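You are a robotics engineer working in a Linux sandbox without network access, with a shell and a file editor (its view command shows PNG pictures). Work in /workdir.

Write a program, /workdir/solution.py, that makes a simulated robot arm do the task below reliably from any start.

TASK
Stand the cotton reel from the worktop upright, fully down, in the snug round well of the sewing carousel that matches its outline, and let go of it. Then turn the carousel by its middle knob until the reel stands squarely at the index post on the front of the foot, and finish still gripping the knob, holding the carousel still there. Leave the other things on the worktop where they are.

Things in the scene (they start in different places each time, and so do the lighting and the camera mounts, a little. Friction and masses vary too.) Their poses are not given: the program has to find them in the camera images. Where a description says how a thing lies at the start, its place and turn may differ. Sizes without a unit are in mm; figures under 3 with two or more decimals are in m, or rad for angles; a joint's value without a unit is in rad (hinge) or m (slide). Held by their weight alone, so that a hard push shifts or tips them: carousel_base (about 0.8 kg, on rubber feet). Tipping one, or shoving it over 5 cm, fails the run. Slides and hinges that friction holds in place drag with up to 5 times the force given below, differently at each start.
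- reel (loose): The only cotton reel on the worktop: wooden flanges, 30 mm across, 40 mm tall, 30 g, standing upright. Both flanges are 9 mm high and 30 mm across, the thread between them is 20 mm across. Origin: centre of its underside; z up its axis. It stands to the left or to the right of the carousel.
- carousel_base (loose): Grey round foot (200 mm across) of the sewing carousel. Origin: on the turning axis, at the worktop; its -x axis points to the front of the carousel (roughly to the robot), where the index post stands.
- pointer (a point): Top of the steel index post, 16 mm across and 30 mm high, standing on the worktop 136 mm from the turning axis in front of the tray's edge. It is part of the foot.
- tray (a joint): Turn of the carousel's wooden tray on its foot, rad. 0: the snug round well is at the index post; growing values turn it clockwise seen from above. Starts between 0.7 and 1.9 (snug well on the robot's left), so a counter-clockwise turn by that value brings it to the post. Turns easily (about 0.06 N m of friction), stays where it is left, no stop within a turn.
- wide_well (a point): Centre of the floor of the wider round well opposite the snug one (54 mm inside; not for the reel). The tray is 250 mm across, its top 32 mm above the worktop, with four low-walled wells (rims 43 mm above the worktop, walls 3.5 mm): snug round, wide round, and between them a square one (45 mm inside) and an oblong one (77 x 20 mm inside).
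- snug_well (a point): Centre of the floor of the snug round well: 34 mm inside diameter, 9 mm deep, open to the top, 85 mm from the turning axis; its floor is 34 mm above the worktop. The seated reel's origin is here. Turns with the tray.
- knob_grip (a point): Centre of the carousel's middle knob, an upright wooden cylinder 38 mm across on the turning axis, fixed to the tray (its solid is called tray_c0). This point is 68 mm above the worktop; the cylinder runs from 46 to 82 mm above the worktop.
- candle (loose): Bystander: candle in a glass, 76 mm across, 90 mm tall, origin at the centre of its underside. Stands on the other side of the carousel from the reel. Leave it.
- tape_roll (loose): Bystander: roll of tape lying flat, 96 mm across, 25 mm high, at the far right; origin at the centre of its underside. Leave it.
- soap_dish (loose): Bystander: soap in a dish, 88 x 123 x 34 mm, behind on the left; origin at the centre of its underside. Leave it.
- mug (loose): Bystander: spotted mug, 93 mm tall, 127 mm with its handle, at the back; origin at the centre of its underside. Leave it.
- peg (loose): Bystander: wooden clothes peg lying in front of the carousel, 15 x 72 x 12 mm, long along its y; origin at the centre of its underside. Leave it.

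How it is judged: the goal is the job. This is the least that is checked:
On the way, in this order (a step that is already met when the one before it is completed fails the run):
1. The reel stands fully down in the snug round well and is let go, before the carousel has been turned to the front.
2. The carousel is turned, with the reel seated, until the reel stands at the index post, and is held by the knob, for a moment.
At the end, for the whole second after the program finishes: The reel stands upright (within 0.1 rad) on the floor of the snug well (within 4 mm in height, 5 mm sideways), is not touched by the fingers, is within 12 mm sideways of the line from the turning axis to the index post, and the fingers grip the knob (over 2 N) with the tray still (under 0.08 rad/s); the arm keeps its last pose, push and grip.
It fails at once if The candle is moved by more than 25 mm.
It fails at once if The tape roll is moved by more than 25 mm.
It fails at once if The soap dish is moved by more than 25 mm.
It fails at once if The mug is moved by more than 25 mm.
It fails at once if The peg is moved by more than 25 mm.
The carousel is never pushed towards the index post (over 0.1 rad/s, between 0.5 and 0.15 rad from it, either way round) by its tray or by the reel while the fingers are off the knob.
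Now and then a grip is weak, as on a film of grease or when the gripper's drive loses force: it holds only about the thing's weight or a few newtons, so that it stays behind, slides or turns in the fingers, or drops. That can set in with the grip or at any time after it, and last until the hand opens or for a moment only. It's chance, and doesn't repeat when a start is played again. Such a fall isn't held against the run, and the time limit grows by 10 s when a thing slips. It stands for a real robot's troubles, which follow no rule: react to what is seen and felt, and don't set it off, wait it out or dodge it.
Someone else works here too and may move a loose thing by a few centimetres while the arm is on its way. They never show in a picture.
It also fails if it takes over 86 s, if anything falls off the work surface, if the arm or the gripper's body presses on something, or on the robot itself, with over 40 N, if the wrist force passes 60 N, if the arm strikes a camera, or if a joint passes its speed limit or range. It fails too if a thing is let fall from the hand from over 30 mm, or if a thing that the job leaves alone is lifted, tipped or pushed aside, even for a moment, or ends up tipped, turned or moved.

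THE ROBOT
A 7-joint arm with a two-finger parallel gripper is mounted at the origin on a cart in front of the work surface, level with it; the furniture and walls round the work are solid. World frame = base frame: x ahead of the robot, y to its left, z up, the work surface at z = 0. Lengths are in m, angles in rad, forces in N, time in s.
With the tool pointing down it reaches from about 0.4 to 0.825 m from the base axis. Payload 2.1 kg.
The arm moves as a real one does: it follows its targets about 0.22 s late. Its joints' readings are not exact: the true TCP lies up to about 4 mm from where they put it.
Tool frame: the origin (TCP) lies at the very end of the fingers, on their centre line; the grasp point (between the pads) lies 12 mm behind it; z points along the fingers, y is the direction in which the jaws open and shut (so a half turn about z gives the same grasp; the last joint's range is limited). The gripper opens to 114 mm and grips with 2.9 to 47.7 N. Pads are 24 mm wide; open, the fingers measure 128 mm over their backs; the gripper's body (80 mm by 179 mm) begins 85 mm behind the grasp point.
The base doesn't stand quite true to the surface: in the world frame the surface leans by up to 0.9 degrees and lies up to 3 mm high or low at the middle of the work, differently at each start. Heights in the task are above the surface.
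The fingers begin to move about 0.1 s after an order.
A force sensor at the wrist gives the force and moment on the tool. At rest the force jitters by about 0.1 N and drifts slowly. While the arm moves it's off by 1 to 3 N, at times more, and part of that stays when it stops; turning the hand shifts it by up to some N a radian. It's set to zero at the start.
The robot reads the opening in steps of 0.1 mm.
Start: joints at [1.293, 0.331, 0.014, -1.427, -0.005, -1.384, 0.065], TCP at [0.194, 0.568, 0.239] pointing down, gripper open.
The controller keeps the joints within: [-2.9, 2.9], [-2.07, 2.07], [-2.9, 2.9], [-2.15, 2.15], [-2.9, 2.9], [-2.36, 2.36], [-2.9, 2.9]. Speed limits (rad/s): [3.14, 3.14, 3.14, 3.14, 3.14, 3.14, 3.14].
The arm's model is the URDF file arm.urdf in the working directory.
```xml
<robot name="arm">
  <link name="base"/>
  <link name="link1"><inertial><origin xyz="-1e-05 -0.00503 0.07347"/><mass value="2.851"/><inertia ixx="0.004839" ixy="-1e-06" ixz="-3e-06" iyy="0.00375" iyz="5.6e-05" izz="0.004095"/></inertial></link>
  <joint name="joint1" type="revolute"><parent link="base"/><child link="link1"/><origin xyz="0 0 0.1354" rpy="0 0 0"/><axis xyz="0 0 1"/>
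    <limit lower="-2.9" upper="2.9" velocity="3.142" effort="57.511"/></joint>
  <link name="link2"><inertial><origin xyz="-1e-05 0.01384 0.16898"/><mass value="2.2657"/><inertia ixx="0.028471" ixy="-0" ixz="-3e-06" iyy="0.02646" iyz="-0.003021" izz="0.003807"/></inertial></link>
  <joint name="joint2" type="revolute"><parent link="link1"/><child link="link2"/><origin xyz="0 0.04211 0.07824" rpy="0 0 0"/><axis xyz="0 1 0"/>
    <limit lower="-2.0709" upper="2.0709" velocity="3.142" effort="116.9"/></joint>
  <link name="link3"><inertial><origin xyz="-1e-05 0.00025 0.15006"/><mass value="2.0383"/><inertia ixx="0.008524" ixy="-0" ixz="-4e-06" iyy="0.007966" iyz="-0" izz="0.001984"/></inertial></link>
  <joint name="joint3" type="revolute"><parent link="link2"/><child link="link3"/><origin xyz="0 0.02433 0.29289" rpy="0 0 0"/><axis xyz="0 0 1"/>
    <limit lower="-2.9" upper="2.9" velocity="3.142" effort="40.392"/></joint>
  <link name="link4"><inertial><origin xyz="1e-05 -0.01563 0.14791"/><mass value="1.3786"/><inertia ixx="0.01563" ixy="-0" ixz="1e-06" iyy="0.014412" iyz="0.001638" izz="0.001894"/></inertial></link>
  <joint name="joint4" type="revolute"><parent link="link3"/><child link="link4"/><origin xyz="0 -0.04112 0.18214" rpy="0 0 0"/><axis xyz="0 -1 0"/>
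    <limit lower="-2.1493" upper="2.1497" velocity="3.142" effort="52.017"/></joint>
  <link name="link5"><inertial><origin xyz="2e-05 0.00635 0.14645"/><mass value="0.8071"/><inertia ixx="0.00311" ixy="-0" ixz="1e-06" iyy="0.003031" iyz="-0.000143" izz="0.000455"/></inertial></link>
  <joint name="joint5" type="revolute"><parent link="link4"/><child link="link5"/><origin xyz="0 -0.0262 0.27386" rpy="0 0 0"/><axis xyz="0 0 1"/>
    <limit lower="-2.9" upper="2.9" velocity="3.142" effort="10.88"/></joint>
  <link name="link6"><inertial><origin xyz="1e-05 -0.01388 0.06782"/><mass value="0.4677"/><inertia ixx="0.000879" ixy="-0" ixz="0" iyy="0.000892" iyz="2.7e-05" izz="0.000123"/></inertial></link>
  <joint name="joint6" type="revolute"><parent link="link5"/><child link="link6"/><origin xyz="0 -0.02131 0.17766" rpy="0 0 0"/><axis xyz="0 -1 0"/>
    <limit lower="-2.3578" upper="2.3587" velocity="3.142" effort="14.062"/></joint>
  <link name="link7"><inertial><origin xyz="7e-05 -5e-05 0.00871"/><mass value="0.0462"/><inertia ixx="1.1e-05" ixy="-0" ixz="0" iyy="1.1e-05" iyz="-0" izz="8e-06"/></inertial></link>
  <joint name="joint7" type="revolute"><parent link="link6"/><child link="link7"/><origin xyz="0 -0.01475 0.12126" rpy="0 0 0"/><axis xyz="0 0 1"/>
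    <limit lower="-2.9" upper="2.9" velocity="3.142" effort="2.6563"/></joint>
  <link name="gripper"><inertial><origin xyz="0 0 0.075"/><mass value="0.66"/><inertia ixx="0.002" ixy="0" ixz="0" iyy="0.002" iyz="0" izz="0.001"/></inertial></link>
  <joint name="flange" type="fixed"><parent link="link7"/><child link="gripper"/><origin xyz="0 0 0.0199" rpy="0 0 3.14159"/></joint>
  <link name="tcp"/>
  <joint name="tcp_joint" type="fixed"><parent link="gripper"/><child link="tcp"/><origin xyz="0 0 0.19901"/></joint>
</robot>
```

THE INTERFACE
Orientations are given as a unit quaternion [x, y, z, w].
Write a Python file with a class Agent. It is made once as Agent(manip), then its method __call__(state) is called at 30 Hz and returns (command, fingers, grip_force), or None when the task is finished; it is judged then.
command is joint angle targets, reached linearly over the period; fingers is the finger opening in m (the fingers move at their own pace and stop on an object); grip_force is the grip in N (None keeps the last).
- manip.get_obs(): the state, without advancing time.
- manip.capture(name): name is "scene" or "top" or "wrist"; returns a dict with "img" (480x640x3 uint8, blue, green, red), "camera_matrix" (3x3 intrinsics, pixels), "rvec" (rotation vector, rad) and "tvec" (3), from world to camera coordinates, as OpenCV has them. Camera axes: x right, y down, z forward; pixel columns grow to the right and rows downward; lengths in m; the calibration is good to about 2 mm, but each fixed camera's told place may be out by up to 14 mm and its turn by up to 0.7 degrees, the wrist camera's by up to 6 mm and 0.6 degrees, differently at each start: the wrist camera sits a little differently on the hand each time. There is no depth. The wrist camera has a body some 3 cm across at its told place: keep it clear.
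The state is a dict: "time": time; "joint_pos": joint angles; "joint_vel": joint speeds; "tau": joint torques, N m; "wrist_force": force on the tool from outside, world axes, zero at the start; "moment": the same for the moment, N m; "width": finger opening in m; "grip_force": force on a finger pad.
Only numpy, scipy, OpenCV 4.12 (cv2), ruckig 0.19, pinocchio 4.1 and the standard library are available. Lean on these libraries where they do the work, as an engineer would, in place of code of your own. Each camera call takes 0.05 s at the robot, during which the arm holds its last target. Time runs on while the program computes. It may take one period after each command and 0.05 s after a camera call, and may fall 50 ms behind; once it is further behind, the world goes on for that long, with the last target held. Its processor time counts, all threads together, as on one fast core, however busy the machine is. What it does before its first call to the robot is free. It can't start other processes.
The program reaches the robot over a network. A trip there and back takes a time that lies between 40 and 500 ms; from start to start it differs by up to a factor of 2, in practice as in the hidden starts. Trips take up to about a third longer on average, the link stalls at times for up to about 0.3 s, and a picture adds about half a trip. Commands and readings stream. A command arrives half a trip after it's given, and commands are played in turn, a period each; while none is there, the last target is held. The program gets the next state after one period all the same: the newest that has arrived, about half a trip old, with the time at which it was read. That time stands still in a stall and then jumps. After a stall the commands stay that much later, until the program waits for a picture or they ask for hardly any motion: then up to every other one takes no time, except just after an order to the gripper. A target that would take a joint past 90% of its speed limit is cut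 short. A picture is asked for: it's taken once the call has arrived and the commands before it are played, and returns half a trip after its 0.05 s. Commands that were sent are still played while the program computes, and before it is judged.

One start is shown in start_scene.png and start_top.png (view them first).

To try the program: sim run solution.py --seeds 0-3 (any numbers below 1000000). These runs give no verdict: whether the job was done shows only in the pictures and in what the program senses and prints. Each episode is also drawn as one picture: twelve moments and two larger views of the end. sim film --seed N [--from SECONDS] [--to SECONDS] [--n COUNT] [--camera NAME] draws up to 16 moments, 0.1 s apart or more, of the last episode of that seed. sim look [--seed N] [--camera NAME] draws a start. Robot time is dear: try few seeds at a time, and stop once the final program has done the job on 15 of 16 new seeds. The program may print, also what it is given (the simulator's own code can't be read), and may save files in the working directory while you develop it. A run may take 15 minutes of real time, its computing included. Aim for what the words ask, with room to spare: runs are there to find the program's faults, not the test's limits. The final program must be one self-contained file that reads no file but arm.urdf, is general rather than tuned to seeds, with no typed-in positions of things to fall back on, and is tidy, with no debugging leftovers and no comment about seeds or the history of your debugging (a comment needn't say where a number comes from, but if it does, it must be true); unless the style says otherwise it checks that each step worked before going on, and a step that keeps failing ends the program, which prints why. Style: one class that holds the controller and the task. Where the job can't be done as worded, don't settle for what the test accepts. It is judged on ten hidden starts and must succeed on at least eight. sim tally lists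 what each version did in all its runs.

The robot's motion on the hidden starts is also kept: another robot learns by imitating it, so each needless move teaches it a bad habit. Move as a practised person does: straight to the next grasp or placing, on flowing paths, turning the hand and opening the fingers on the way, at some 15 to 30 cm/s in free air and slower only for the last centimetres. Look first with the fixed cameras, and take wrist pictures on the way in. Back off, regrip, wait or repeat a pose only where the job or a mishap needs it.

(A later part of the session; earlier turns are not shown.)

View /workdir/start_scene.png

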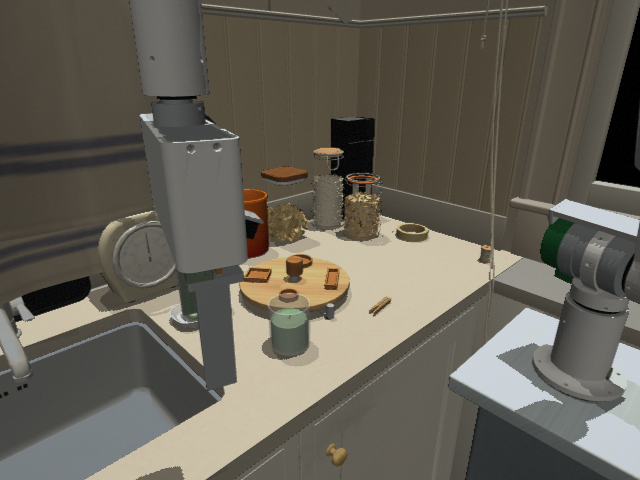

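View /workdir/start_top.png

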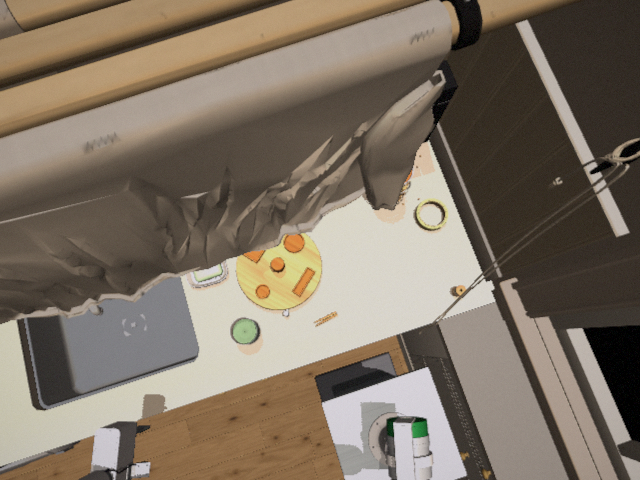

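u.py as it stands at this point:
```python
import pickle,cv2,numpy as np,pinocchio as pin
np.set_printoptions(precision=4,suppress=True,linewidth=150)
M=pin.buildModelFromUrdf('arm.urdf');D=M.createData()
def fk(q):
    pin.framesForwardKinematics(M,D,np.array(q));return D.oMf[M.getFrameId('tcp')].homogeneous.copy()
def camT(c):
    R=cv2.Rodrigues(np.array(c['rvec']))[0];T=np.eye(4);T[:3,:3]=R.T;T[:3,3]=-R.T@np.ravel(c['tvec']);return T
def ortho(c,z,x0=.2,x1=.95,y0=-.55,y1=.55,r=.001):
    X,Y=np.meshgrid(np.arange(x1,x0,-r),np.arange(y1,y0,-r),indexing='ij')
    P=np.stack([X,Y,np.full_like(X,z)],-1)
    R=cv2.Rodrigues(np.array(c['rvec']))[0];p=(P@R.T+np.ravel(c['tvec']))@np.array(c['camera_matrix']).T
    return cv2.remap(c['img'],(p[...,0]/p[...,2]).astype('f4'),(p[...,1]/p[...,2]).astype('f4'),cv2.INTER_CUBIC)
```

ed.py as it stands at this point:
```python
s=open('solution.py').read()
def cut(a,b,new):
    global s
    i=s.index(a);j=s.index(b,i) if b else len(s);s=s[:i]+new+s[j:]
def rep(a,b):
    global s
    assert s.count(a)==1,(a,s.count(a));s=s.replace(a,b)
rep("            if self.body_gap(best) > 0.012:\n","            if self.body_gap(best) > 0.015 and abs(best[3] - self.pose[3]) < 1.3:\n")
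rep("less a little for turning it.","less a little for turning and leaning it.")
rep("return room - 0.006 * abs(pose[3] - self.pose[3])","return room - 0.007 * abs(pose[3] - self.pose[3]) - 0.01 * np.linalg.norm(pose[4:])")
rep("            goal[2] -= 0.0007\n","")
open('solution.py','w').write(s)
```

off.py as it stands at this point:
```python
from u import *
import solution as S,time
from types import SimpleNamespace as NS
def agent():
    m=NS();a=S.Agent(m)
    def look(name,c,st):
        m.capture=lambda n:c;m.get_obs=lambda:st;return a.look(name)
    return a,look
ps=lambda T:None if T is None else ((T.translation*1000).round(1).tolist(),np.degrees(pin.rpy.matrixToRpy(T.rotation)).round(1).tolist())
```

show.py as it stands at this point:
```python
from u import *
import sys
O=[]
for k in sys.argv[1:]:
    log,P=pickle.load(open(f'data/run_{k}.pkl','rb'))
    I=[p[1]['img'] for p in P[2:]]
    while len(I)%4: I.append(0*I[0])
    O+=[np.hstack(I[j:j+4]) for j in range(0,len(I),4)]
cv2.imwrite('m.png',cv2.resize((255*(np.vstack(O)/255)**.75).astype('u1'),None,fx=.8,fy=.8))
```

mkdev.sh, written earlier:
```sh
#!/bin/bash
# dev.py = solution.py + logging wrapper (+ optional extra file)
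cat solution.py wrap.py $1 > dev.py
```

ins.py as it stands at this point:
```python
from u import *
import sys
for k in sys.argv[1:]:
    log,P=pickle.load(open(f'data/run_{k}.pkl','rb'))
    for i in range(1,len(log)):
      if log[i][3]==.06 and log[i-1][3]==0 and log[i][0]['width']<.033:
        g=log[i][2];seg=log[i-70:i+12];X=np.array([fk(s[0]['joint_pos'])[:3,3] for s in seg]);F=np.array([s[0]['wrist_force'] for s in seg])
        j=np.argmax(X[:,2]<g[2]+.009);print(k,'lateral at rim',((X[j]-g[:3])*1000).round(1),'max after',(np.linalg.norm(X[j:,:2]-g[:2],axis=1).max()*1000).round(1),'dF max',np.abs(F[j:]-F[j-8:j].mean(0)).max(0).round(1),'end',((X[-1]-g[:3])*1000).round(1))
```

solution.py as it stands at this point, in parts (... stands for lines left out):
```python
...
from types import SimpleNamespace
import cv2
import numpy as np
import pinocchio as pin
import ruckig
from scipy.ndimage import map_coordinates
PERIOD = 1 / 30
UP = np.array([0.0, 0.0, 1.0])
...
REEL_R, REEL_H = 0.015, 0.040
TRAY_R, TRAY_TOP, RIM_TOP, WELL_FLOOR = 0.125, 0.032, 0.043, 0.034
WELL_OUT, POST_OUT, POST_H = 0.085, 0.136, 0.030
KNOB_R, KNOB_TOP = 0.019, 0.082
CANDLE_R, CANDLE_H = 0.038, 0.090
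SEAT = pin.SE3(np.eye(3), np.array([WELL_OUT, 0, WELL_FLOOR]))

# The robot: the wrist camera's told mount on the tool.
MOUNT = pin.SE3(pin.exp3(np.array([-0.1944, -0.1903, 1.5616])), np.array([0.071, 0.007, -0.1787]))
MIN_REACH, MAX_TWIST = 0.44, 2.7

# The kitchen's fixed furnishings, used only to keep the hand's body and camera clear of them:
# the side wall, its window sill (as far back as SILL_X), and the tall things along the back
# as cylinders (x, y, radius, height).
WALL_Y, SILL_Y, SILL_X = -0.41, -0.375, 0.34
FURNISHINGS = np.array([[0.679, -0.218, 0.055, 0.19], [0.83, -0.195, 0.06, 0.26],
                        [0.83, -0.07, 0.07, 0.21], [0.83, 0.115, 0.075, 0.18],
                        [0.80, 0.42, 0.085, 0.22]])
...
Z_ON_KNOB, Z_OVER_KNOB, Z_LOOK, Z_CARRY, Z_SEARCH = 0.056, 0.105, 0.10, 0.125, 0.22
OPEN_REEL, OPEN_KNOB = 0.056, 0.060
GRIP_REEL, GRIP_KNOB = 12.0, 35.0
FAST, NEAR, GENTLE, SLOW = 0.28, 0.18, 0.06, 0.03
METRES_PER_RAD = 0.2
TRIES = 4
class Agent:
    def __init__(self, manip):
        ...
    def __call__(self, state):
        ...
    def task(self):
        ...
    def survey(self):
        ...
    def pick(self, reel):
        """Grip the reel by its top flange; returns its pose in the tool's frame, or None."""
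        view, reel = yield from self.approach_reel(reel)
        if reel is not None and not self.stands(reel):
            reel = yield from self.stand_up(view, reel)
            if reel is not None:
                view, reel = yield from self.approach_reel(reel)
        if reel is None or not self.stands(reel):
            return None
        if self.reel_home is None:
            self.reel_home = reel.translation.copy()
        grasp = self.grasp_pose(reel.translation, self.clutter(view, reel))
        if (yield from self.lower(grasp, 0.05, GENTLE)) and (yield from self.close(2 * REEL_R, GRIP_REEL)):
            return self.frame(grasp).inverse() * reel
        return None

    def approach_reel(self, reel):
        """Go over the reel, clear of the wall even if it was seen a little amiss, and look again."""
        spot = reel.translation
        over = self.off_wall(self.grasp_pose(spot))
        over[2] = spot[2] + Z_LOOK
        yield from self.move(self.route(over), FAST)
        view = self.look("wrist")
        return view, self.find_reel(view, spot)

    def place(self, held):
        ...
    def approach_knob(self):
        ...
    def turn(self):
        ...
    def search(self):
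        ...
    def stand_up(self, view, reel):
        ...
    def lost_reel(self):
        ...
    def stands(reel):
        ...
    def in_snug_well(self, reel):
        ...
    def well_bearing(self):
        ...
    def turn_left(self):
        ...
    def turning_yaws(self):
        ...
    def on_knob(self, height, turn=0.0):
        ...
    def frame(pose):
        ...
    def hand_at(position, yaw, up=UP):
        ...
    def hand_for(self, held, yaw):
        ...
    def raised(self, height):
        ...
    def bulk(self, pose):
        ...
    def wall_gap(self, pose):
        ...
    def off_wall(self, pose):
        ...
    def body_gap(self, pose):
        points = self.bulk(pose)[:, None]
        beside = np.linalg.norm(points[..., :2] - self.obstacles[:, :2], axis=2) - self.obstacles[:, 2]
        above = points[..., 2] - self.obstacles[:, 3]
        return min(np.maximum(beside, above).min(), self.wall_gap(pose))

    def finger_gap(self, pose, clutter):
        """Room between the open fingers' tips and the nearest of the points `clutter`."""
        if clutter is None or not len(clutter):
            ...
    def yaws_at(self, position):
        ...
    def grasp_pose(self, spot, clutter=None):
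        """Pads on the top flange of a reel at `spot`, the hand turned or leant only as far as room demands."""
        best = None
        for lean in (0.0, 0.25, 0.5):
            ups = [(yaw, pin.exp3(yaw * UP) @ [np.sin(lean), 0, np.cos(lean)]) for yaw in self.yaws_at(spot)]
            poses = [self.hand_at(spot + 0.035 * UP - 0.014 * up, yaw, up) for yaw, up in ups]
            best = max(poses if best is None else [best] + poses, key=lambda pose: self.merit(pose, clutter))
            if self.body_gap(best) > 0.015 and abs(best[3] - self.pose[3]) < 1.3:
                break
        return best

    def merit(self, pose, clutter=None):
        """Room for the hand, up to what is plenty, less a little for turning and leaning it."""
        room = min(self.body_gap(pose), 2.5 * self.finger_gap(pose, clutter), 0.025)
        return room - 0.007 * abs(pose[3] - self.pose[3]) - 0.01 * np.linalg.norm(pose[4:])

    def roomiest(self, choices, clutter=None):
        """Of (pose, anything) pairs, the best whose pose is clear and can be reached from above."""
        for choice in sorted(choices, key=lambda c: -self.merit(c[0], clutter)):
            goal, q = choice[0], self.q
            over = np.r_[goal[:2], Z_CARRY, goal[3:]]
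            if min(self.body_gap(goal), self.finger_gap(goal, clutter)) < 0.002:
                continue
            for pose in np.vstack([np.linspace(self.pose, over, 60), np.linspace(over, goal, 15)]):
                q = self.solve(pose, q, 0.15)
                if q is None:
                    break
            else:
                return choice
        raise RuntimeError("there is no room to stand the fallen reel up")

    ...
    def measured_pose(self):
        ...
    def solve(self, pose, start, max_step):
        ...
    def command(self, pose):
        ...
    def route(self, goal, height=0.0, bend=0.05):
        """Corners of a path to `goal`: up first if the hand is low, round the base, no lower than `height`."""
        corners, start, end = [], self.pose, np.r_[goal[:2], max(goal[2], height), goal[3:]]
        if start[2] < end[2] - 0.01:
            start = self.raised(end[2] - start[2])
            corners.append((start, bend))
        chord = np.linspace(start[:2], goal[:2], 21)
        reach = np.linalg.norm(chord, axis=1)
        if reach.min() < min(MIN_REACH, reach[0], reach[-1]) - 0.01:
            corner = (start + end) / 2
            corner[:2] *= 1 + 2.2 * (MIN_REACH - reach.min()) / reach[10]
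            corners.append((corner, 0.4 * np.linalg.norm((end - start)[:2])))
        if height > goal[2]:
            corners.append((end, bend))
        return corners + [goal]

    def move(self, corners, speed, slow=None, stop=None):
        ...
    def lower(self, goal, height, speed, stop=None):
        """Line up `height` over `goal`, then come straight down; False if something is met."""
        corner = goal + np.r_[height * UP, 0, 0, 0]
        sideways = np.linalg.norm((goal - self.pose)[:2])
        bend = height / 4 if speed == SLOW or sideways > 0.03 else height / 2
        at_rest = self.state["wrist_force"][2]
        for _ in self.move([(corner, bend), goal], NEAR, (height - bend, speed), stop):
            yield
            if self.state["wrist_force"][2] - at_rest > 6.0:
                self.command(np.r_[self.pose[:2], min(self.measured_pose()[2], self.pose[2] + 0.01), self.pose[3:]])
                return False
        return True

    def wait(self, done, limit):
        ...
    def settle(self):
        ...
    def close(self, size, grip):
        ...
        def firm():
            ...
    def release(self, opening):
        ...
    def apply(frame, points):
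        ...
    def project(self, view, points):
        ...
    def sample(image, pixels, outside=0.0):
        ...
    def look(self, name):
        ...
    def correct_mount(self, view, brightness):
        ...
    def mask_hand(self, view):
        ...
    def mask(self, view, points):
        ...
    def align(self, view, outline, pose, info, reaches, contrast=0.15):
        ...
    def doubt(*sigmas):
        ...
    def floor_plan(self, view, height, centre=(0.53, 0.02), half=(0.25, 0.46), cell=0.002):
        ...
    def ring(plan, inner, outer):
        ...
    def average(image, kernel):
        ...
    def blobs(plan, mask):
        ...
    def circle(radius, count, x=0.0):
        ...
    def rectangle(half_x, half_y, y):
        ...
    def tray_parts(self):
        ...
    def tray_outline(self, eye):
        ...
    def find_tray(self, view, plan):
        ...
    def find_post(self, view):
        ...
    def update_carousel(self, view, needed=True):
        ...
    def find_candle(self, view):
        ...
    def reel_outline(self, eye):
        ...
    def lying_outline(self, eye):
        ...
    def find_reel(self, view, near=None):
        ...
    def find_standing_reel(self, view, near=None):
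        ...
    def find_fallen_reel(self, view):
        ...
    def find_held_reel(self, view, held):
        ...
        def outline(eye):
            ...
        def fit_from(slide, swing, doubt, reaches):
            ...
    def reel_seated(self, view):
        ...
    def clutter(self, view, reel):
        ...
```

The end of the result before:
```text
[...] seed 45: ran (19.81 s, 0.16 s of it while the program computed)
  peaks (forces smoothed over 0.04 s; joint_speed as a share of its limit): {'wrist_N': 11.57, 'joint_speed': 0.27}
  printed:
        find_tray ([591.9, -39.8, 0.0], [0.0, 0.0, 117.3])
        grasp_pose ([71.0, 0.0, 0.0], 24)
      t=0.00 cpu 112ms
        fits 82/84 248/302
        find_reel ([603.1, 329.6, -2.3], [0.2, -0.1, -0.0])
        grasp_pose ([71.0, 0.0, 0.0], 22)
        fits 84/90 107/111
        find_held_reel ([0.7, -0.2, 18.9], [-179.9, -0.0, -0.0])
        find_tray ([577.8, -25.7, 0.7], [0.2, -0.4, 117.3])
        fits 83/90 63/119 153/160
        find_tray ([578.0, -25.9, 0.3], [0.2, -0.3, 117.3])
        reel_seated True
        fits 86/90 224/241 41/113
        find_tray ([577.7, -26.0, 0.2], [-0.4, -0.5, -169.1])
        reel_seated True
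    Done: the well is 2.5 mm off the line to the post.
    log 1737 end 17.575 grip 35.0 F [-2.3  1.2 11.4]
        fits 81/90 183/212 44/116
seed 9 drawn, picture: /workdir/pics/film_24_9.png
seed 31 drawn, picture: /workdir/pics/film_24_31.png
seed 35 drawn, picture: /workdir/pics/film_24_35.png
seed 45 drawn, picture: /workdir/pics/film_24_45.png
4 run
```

```bash
cd /workdir; python3 ins.py 52989 31067 1737; python3 -c "
from u import *
for q2,q6,q5 in((0,-.8,0),(.3,-.6,.5),(.2,-.6,-.7)):
  T=fk([0,q2,0,-2.13,q5,q6,0]);print(np.linalg.norm(T[:3,3]-.34*T[:3,2]-[0,0,.2136]))
log,P=pickle.load(open('data/run_85389.pkl','rb'));print(min(l[1][3] for l in log))"
cat edh.py > ed.py; cat >> ed.py <<'E'
rep("MIN_REACH, MAX_TWIST = 0.44, 2.7","SHOULDER, WRIST_BACK = np.array([0.0, 0.0, 0.2136]), 0.340\nMIN_SPAN, MAX_TWIST = 0.455, 2.7")
rep("# The robot: the wrist camera's told mount on the tool.","# The robot: the wrist camera's told mount on the tool, the least span from shoulder to wrist that\n# the elbow allows, and how far the last joint may twist the hand from pointing outwards.")
rep("        return min(np.maximum(beside, above).min(), self.wall_gap(pose))\n",'''        return min(np.maximum(beside, above).min(), self.wall_gap(pose))

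    def spare_span(self, pose):
        return np.linalg.norm(self.frame(pose).act(-WRIST_BACK * UP) - SHOULDER) - MIN_SPAN
''')
cut("        best = None\n","    def roomiest",'''        poses = []
        for lean in (0.0, 0.17, 0.33, 0.5):
            ups = [(yaw, pin.exp3(yaw * UP) @ [np.sin(lean), 0, np.cos(lean)]) for yaw in self.yaws_at(spot)]
            poses += [self.hand_at(spot + 0.035 * UP - 0.014 * up, yaw, up) for yaw, up in ups]
            poses = [max(poses, key=lambda pose: self.merit(pose, clutter))]
            if self.merit(poses[0], clutter) > 0.009:
                break
        return poses[0]

    def merit(self, pose, clutter=None):
        """Room for the hand and the elbow, up to what is plenty, less a little for turning and leaning."""
        room = min(self.body_gap(pose), 2.5 * self.finger_gap(pose, clutter), 0.015 + 5 * self.spare_span(pose), 0.025)
        return room - 0.007 * abs(pose[3] - self.pose[3]) - 0.01 * np.linalg.norm(pose[4:])

''')
cut("        chord = np.lin","            corners.append((corner, 0.4",'''        spare = [self.spare_span(pose) for pose in np.linspace(start, end, 15)]
        short = min(0.03, spare[0], spare[-1]) - min(spare)
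        if short > 0.005:
            corner = (start + end) / 2
            corner[:2] *= 1 + 2.8 * short / np.linalg.norm(corner[:2])
''')
open('solution.py','w').write(s)
E
python3 ed.py; cat > kin.py <<'E'
from off import *
rng=np.random.default_rng(1);bad=0;res=[]
for n in range(400):
    a,_=agent();a.q=np.array([1.293,0.331,0.014,-1.427,-0.005,-1.384,0.065]);a.state=dict(joint_pos=a.q,wrist_force=np.zeros(3),width=.028);a.pose=a.measured_pose()
    c=np.array([rng.uniform(.52,.63),rng.uniform(-.06,.17),0]);a.post=np.pi+rng.uniform(-.32,.32);a.tray=pin.SE3(pin.exp3((a.post-rng.uniform(.7,1.9))*S.UP),c)
    while 1:
        r=np.array([rng.uniform(.3,.62),rng.choice([-1,1])*rng.uniform(.15,.41),0])
        if r[1]>-.365 and np.hypot(*r[:2])>.405 and np.linalg.norm(r-c)>.17 and np.linalg.norm(r[:2]-[.679,-.218])>.12:break
    gaps=[];T=[0];Q=[a.q]
    def run(g):
        for _ in g: T[0]+=1;gaps.append(a.body_gap(a.pose) if T[0]%3==0 else 1);Q.append(a.q);a.state['joint_pos']=a.q
    try:
        seen=r+np.r_[rng.normal(0,.014,2),0];st='hover'
        o=a.off_wall(a.grasp_pose(seen));o[2]=S.Z_LOOK;run(a.move(a.route(o),S.FAST));st='grasp'
        g=a.grasp_pose(r);run(a.lower(g,.05,S.GENTLE));held=a.frame(g).inverse()*pin.SE3(np.eye(3),r);st='carry'
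        y=a.turning_yaws();o2=max((a.hand_for(held,w) for w in [np.clip(a.pose[3],y[0],y[-1]),*y]),key=a.merit);o2[2]+=.028
        run(a.move(a.route(o2,S.Z_CARRY),S.FAST));run(a.lower(a.hand_for(held,a.pose[3]),.028,S.SLOW));st='knob'
        run(a.move(a.route(a.on_knob(S.Z_OVER_KNOB),bend=.025),S.NEAR));run(a.lower(a.on_knob(S.Z_ON_KNOB),.04,S.GENTLE));st='turn';run(a.move([a.pose+(a.turn_left()+.1)*np.eye(6)[3]],S.NEAR))
        if min(gaps)<.008 or abs(g[3]-o[3])>1 or abs(o[3]-1.24)>2: print('tight',r[:2],np.degrees(o[3:]).round(),np.degrees(g[3:]).round(),round(min(gaps)*1000),round(a.body_gap(g)*1000))
        res.append((T[0]/30,np.abs(np.diff(Q,axis=0)).max()*30,np.linalg.norm(g[4:])>0))
    except RuntimeError as e: print('FAIL',st,r[:2],c[:2],np.degrees(a.pose[3:]).round(),a.q)
print(len(res),np.mean(res,0),np.max(res,0))
E
python3 kin.py
```

```text
52989 lateral at rim [0.  0.  8.7] max after 0.8 dF max [1.  0.2 6.4] end [0.7 0.2 1.2]
31067 lateral at rim [1.4 0.1 8.8] max after 1.4 dF max [0.3 0.3 0.3] end [ 0.1 -0.   0.1]
1737 lateral at rim [0.1 0.3 8.8] max after 0.3 dF max [0.3 0.6 0.3] end [ 0.  -0.1  0.2]
0.45086833136650994
0.4351779362479552
0.4711885966817375
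-2.1156187016044687
tight [ 0.6077 -0.3384] [96.  0.  0.] [97.  0.  0.] 7 8
tight [ 0.5717 -0.3596] [ 87. -29.   2.] [ 88. -10.   0.] -7 21
tight [ 0.5344 -0.2248] [46.  0.  0.] [46.  0.  0.] 8 12
tight [ 0.6063 -0.3571] [ 93. -19.  -1.] [90.  0.  0.] -6 13
tight [ 0.6086 -0.3179] [-124.    0.    0.] [-124.    0.    0.] 7 8
tight [ 0.6173 -0.3389] [96.  0.  0.] [103.   0.   0.] 7 8
tight [ 0.5565 -0.2671] [-139.    6.   -7.] [-139.    0.    0.] 14 29
tight [ 0.5735 -0.2942] [-10.   0.   0.] [-125.    0.    0.] -16 28
tight [ 0.531  -0.2725] [80.  0.  0.] [59.  0.  0.] 5 25
tight [ 0.5632 -0.3225] [81.  0.  0.] [81.  0.  0.] 4 24
tight [ 0.5595 -0.2431] [55.  0.  0.] [-138.    7.   -7.] -10 25
tight [ 0.5754 -0.3603] [ 87. -19.   1.] [ 88. -10.   0.] 0 21
tight [ 0.5607 -0.2869] [-135.    0.    0.] [-135.    0.    0.] 9 31
tight [ 0.541  -0.2003] [36.  0.  0.] [134.  -7.  -7.] -3 28
tight [ 0.5625 -0.2924] [84.  0.  0.] [76.  0.  0.] 6 6
tight [ 0.6106 -0.3602] [90.  0.  0.] [90.  0.  0.] 8 9
tight [ 0.5417 -0.2584] [65.  0.  0.] [-20.   0.   0.] 7 21
tight [ 0.5243 -0.2852] [65.  0.  0.] [65.  0.  0.] 7 34
tight [ 0.6101 -0.3342] [-124.    0.    0.] [-124.    0.    0.] -8 -8
tight [ 0.5354 -0.2294] [85.  0.  0.] [46.  0.  0.] 4 14
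tight [ 0.5859 -0.3063] [-125.    0.    0.] [-125.    0.    0.] 9 20
tight [ 0.5835 -0.3312] [91.  0.  0.] [91.  0.  0.] 5 17
tight [ 0.54   -0.2399] [50.  0.  0.] [50.  0.  0.] 7 11
tight [ 0.5445 -0.1887] [32.  0.  0.] [136.   0.   0.] -10 22
400 [11.3001  0.8817  0.1025] [16.5667  1.3948  1.    ]
```

```bash
cd /workdir; python3 -c "
from u import *
for k,t,r in((60545,4.1,(.44,-.245)),(80465,4.7,(.345,-.345)),(52989,4.4,(.54,-.19)),(31067,4.1,(.56,-.33))):
    log,P=pickle.load(open(f'data/run_{k}.pkl','rb'));s=min(log,key=lambda l:abs(l[0]['time']-t))[0];p=fk(s['joint_pos'])[:3,3];print(s['time'],p,np.linalg.norm(p-[*r,.02]),P[2][2]['time'])"
cat edh.py > ed.py; cat >> ed.py <<'E'
rep("""        over[2] = spot[2] + Z_LOOK
""","""        by_tall = (np.linalg.norm(FURNISHINGS[:, :2] - spot[:2], axis=1) - FURNISHINGS[:, 2]).min() < 0.13
        over[2] = max(spot[2] + Z_LOOK, Z_CARRY + 0.005 if by_tall else 0.0)
""")
rep("        if (yield from self.lower(grasp, 0.05, GENTLE)) and","""        height = 0.05 if abs(grasp[3] - self.pose[3]) < 0.2 else self.pose[2] - grasp[2]
        if (yield from self.lower(grasp, height, GENTLE)) and""")
rep("""        bend = height / 4 if speed == SLOW or sideways > 0.03 else height / 2
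""","""        bend = min(0.02, height / 4 if speed == SLOW or sideways > 0.03 else height / 2)
""")
rep("NEAR, (height - bend, speed), stop)","NEAR, (min(0.03, height - bend), speed), stop)")
open('solution.py','w').write(s)
E
python3 ed.py; python3 - <<'E'
s=open('/workdir/kin.py').read()
s=s.replace("o[2]=S.Z_LOOK;","o[2]=S.Z_LOOK if (np.linalg.norm(S.FURNISHINGS[:,:2]-seen[:2],axis=1)-S.FURNISHINGS[:,2]).min()>.13 else .13;").replace("a.lower(g,.05,","a.lower(g,.05 if abs(g[3]-a.pose[3])<.2 else a.pose[2]-g[2],")
s=s.replace("        if r[1]>","        if n>=300: r=np.array([rng.uniform(.3,.42),rng.uniform(-.365,-.25) if n%2 else rng.uniform(.15,.3),0])\n        if r[1]>")
open('/workdir/kin.py','w').write(s)
E
python3 kin.py
```

```text
4.1167 [ 0.4602 -0.0991  0.1216] 0.178913645944476 4.9333
4.7 [ 0.414  -0.1973  0.1185] 0.19049391831335807 5.475
4.4167 [ 0.4927 -0.0206  0.1328] 0.208933465354099 5.425
4.0917 [ 0.4977 -0.0585  0.1383] 0.3026631123410832 5.2917
tight [ 0.6077 -0.3384] [96.  0.  0.] [97.  0.  0.] 8 8
tight [ 0.5717 -0.3596] [ 87. -29.   2.] [ 88. -10.   0.] -7 21
tight [ 0.5344 -0.2248] [46.  0.  0.] [46.  0.  0.] 8 12
tight [ 0.6086 -0.3179] [-124.    0.    0.] [-124.    0.    0.] 8 8
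tight [ 0.6173 -0.3389] [96.  0.  0.] [103.   0.   0.] 6 8
tight [ 0.5565 -0.2671] [-139.    6.   -7.] [-139.    0.    0.] 24 29
tight [ 0.5735 -0.2942] [-10.   0.   0.] [-125.    0.    0.] 21 28
tight [ 0.5595 -0.2431] [55.  0.  0.] [-138.    7.   -7.] 20 25
tight [ 0.5754 -0.3603] [ 87. -19.   1.] [ 88. -10.   0.] 0 21
tight [ 0.5607 -0.2869] [-135.    0.    0.] [-135.    0.    0.] 24 31
tight [ 0.541  -0.2003] [36.  0.  0.] [134.  -7.  -7.] 28 28
tight [ 0.5625 -0.2924] [84.  0.  0.] [76.  0.  0.] 6 6
tight [ 0.5417 -0.2584] [65.  0.  0.] [-20.   0.   0.] 21 21
tight [ 0.6101 -0.3342] [-124.    0.    0.] [-124.    0.    0.] -8 -8
tight [ 0.5859 -0.3063] [-125.    0.    0.] [-125.    0.    0.] 20 20
tight [ 0.3138 -0.3592] [ 61. -25.  14.] [ 61. -25.  14.] 7 7
tight [ 0.4079 -0.3515] [ 98. -10.  -1.] [ 80. -19.   3.] -10 24
FAIL grasp [ 0.3188 -0.3636] [0.5761 0.0905] [ 66. -26.  12.] [-0.2423  0.3632 -0.2458 -2.1293 -0.64   -0.7365 -1.122 ]
tight [ 0.3134 -0.3641] [ 67. -26.  11.] [ 60. -25.  15.] 2 2
tight [ 0.3893 -0.3631] [ 92. -10.  -0.] [ 77. -18.   4.] -8 15
tight [ 0.4179 -0.3585] [99.  0.  0.] [ 80. -19.   3.] -9 21
399 [11.4742  0.8835  0.1654] [16.7333  1.4885  1.    ]
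```

```bash
cd /workdir; sed -i 's/0.05 if abs(grasp\[3\] - self.pose\[3\]) < 0.2/0.05 if np.linalg.norm((grasp - self.pose)[3:]) < 0.2/' solution.py
cat > mishap.py <<'E'

_place=_A.place
def _mishap(s,held):
    if getattr(s,'_did',0): return (yield from _place(s,held))
    s._did=1;mode=MODE
    if mode=='behind':
        s.opening=.034;yield from s.wait(lambda:False,.4);g=_place(s,held);n=0
        for _ in g:
            n+=1
            if n==13:s.opening=0.
            yield
        return False
    p=s.pose.copy()
    if 'tray' in mode:
        t=s.tray.act(np.array([.05,.05,.036+.021]));p=np.r_[t,p[3:]];yield from s.move(s.route(p,Z_CARRY),FAST)
    if 'lie' in mode:
        up=pin.exp3(p[3]*UP)@[np.sin(.85),0,np.cos(.85)];p=s.hand_at(p[:3]+[0,0,.012],p[3],up);yield from s.move([(s.raised(.03),.01),p],NEAR)
    yield from s.settle();yield from s.release(.056);yield from s.move([s.raised(.08)],NEAR);yield from s.move([np.r_[s.pose[:4],0,0]],NEAR)
    return False
Agent.place=_mishap
E
./mkdev.sh; F='find_post\|cpu [0-9][0-9]ms'; sim run dev.py --seeds 9 | grep -v "$F"
for c in "behind 3" "lie 8" "tray 11"; do set -- $c; ./mkdev.sh mishap.py; echo "MODE='$1'" >> dev.py; sim run dev.py --seeds $2 | grep -v "$F"; done
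```

```text
seed 9: ran (20.32 s, 0.13 s of it while the program computed)
  peaks (forces smoothed over 0.04 s; joint_speed as a share of its limit): {'wrist_N': 10.49, 'joint_speed': 0.35}; upsets: ['reel was moved 22 mm at 4.4 s']
  printed:
        find_tray ([623.4, -18.6, 0.0], [0.0, -0.0, 101.6])
        grasp_pose ([71.0, -9.0, 3.0], 19)
        fits 83/84 236/302
        find_reel ([328.8, -356.3, -0.8], [0.2, 0.3, 0.0])
        grasp_pose ([67.0, -26.0, 11.0], 21)
        fits 86/90 116/116
        find_held_reel ([18.2, -0.6, 16.5], [-179.5, 28.8, 0.0])
        find_tray ([610.8, -21.3, -3.7], [0.6, 0.0, 101.8])
        fits 76/90 64/121 182/242
        find_tray ([610.9, -21.3, -3.0], [0.4, -0.1, 101.8])
        reel_seated True
        fits 89/90 212/259 36/110
        find_tray ([610.2, -21.3, -3.1], [-0.1, -0.9, -170.1])
        reel_seated True
    Done: the well is 2.1 mm off the line to the post.
    log 80465 end 18.5083 grip 35.0 F [-1.3  1.5 10.2]
        fits 80/90 160/212 40/114
seed 9 drawn, picture: /workdir/pics/film_25_9.png
1 run
seed 3: ran (25.13 s, 0.35 s of it while the program computed)
  peaks (forces smoothed over 0.04 s; joint_speed as a share of its limit): {'wrist_N': 9.8, 'joint_speed': 0.26}; upsets: ['reel was moved 25 mm at 2.4 s']
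  printed:
        find_tray ([592.2, 41.1, 0.0], [0.0, 0.0, 136.9])
        grasp_pose ([71.0, 0.0, 0.0], 140)
        fits 79/82 191/302
        find_reel ([470.2, 314.2, -4.4], [0.3, -0.5, -0.0])
        grasp_pose ([71.0, 0.0, 0.0], 166)
        fits 82/90 91/97
    Looking for the reel.
        find_tray ([592.1, 54.7, -3.0], [-0.6, 0.0, 136.7])
        find_reel ([471.5, 313.2, -4.2], [-0.1, -0.4, 0.0])
        grasp_pose ([71.0, 0.0, 0.0], 165)
        fits 87/90 220/228 95/96
        find_reel ([470.8, 313.9, -5.0], [0.3, -0.5, -0.0])
        grasp_pose ([71.0, 0.0, 0.0], 166)
        fits 83/90 108/110
        find_held_reel ([-0.9, -0.7, 24.2], [179.9, -0.3, 0.0])
        find_tray ([591.6, 54.8, -2.3], [-0.4, -0.1, 136.7])
      t=14.57 cpu 118ms
        fits 78/90 20/113 15/113 7/115 13/42 10/115 15/42 19/113 19/115 19/97 17/115 15/42
        find_tray ([592.3, 54.7, -3.7], [-0.9, 0.2, 136.5])
        reel_seated True
        fits 88/90 224/242 42/114
        find_tray ([592.1, 54.6, -3.9], [-0.5, -0.6, 97.4])
        reel_seated False
    Stopped: the reel is no longer in its well
    log 26956 end 23.075 grip 35.0 F [-0.5  0.5  8.1]
        fits 81/90 99/224 0/64
seed 3 drawn, picture: /workdir/pics/film_26_3.png
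1 run
seed 8: ran (38.59 s, 0.34 s of it while the program computed)
  peaks (forces smoothed over 0.04 s; joint_speed as a share of its limit): {'wrist_N': 11.61, 'joint_speed': 0.66}; upsets: ['reel was moved 16 mm at 3.2 s']
  printed:
        find_tray ([587.6, -3.7, 0.0], [0.0, 0.0, 91.5])
        grasp_pose ([71.0, 0.0, 0.0], 122)
        fits 81/82 240/302
        find_reel ([508.9, 240.8, -4.1], [0.1, 0.2, 0.0])
        grasp_pose ([71.0, 0.0, 0.0], 144)
        fits 86/90 94/100
    Looking for the reel.
        find_tray ([588.2, 5.8, -1.5], [-0.2, 0.0, 91.8])
        find_reel ([517.4, 238.9, 13.0], [0.2, 90.0, 65.5])
        grasp_pose ([71.0, 0.0, 0.0], 142)
        fits 87/90 41/41 15/106 10/72 14/72 42/72 41/72 9/72 17/72
        find_reel ([517.5, 238.7, 13.4], [0.0, 90.0, 65.3])
    The reel lies on its side; standing it up.
        fits 88/90 11/97 10/72 15/72 42/72 39/72 10/72 17/72
        grasp_pose ([80.0, 0.0, 0.0], 156)
        find_reel ([510.7, 244.0, -4.6], [0.2, 0.1, 0.0])
        grasp_pose ([80.0, 0.0, 0.0], 159)
        fits 89/90 104/109
        find_held_reel ([0.6, -0.3, 20.2], [-179.9, 0.3, 0.0])
        find_tray ([587.7, 6.6, -2.3], [0.3, -0.4, 91.6])
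        fits 83/90 79/121 127/132
        find_tray ([588.1, 6.0, -2.3], [0.2, -0.1, 91.6])
        reel_seated True
        fits 89/90 217/237 34/108
        find_tray ([587.3, 6.1, -2.3], [-0.3, -0.6, -169.1])
        reel_seated True
    Done: the well is 1.0 mm off the line to the post.
    log 19219 end 36.5917 grip 35.0 F [ 0.2  0.5 10.9]
        fits 81/90 184/211 50/114
seed 8 drawn, picture: /workdir/pics/film_27_8.png
1 run
seed 11: ran (21.7 s, 0.64 s of it while the program computed)
  peaks (forces smoothed over 0.04 s; joint_speed as a share of its limit): {'wrist_N': 3.15, 'joint_speed': 0.27}
  printed:
        find_tray ([529.3, 85.4, -0.0], [0.0, 0.0, 111.0])
        grasp_pose ([71.0, 0.0, 0.0], 24)
      t=0.00 cpu 148ms
        fits 84/86 260/302
        find_reel ([426.9, 357.1, -9.7], [-0.1, -0.3, 0.0])
        grasp_pose ([28.0, 0.0, 0.0], 25)
        fits 80/90 107/111
    Looking for the reel.
        find_tray ([547.2, 87.3, -4.3], [-0.1, 0.3, 110.8])
        find_reel None
      t=10.68 cpu 145ms
        fits 89/90 275/277 10/116 12/113 23/72 7/72 28/72 28/72 11/72 26/72
        find_tray ([547.2, 87.2, -3.9], [-0.1, 0.2, 110.8])
        find_reel None
      t=12.29 cpu 172ms
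        fits 89/90 299/299 10/74 12/69 0/36 1/43 0/42 2/37 0/42 0/42 11/74 2/39
        find_tray ([547.3, 86.2, -4.7], [-0.0, 0.3, 110.7])
        find_reel None
      t=13.64 cpu 207ms
        fits 89/90 301/302 11/89 11/89 5/50 1/55 2/45 2/49 0/44 3/45 9/45 0/36
        find_tray ([546.6, 88.4, -4.8], [-0.2, -0.3, 110.8])
        find_reel None
      t=15.96 cpu 111ms
        fits 89/90 194/216 9/83 9/76 10/65 5/43 7/46 8/72 8/72 10/67 13/116 15/72
        find_tray ([547.9, 86.6, -5.7], [0.2, 0.9, 111.1])
        find_reel None
    Stopped: the reel is nowhere to be seen
      t=19.34 cpu 100ms
    log 10916 end 19.3417 grip 0.0 F [-0.1  0.2  0.2]
        fits 63/90 101/104 11/116 15/52 13/36 21/48 22/48 20/47 10/45 13/34
seed 11 drawn, picture: /workdir/pics/film_28_11.png
1 run
```

```bash
cd /workdir; python3 show.py 26956 10916; python3 ins.py 80465 26956 19219
```

View /workdir/m.png

View /workdir/pics/film_27_8.png

```text
80465 lateral at rim [0.2 0.2 8.9] max after 0.3 dF max [0.3 0.6 0.5] end [0.  0.  0.1]
26956 lateral at rim [-0.   0.1  8.5] max after 0.6 dF max [ 1.9  0.3 10. ] end [-0.3  0.2  2.8]
19219 lateral at rim [-75.4 152.9   7. ] max after 170.4 dF max [nan nan nan] end [0.1 0.  0.1]
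/workdir/ins.py:8: RuntimeWarning: Mean of empty slice.
  j=np.argmax(X[:,2]<g[2]+.009);print(k,'lateral at rim',((X[j]-g[:3])*1000).round(1),'max after',(np.linalg.norm(X[j:,:2]-g[:2],axis=1).max()*1000).round(1),'dF max',np.abs(F[j:]-F[j-8:j].mean(0)).max(0).round(1),'end',((X[-1]-g[:3])*1000).round(1))
numpy/_core/_methods.py:136: RuntimeWarning: invalid value encountered in divide
  ret = um.true_divide(
```

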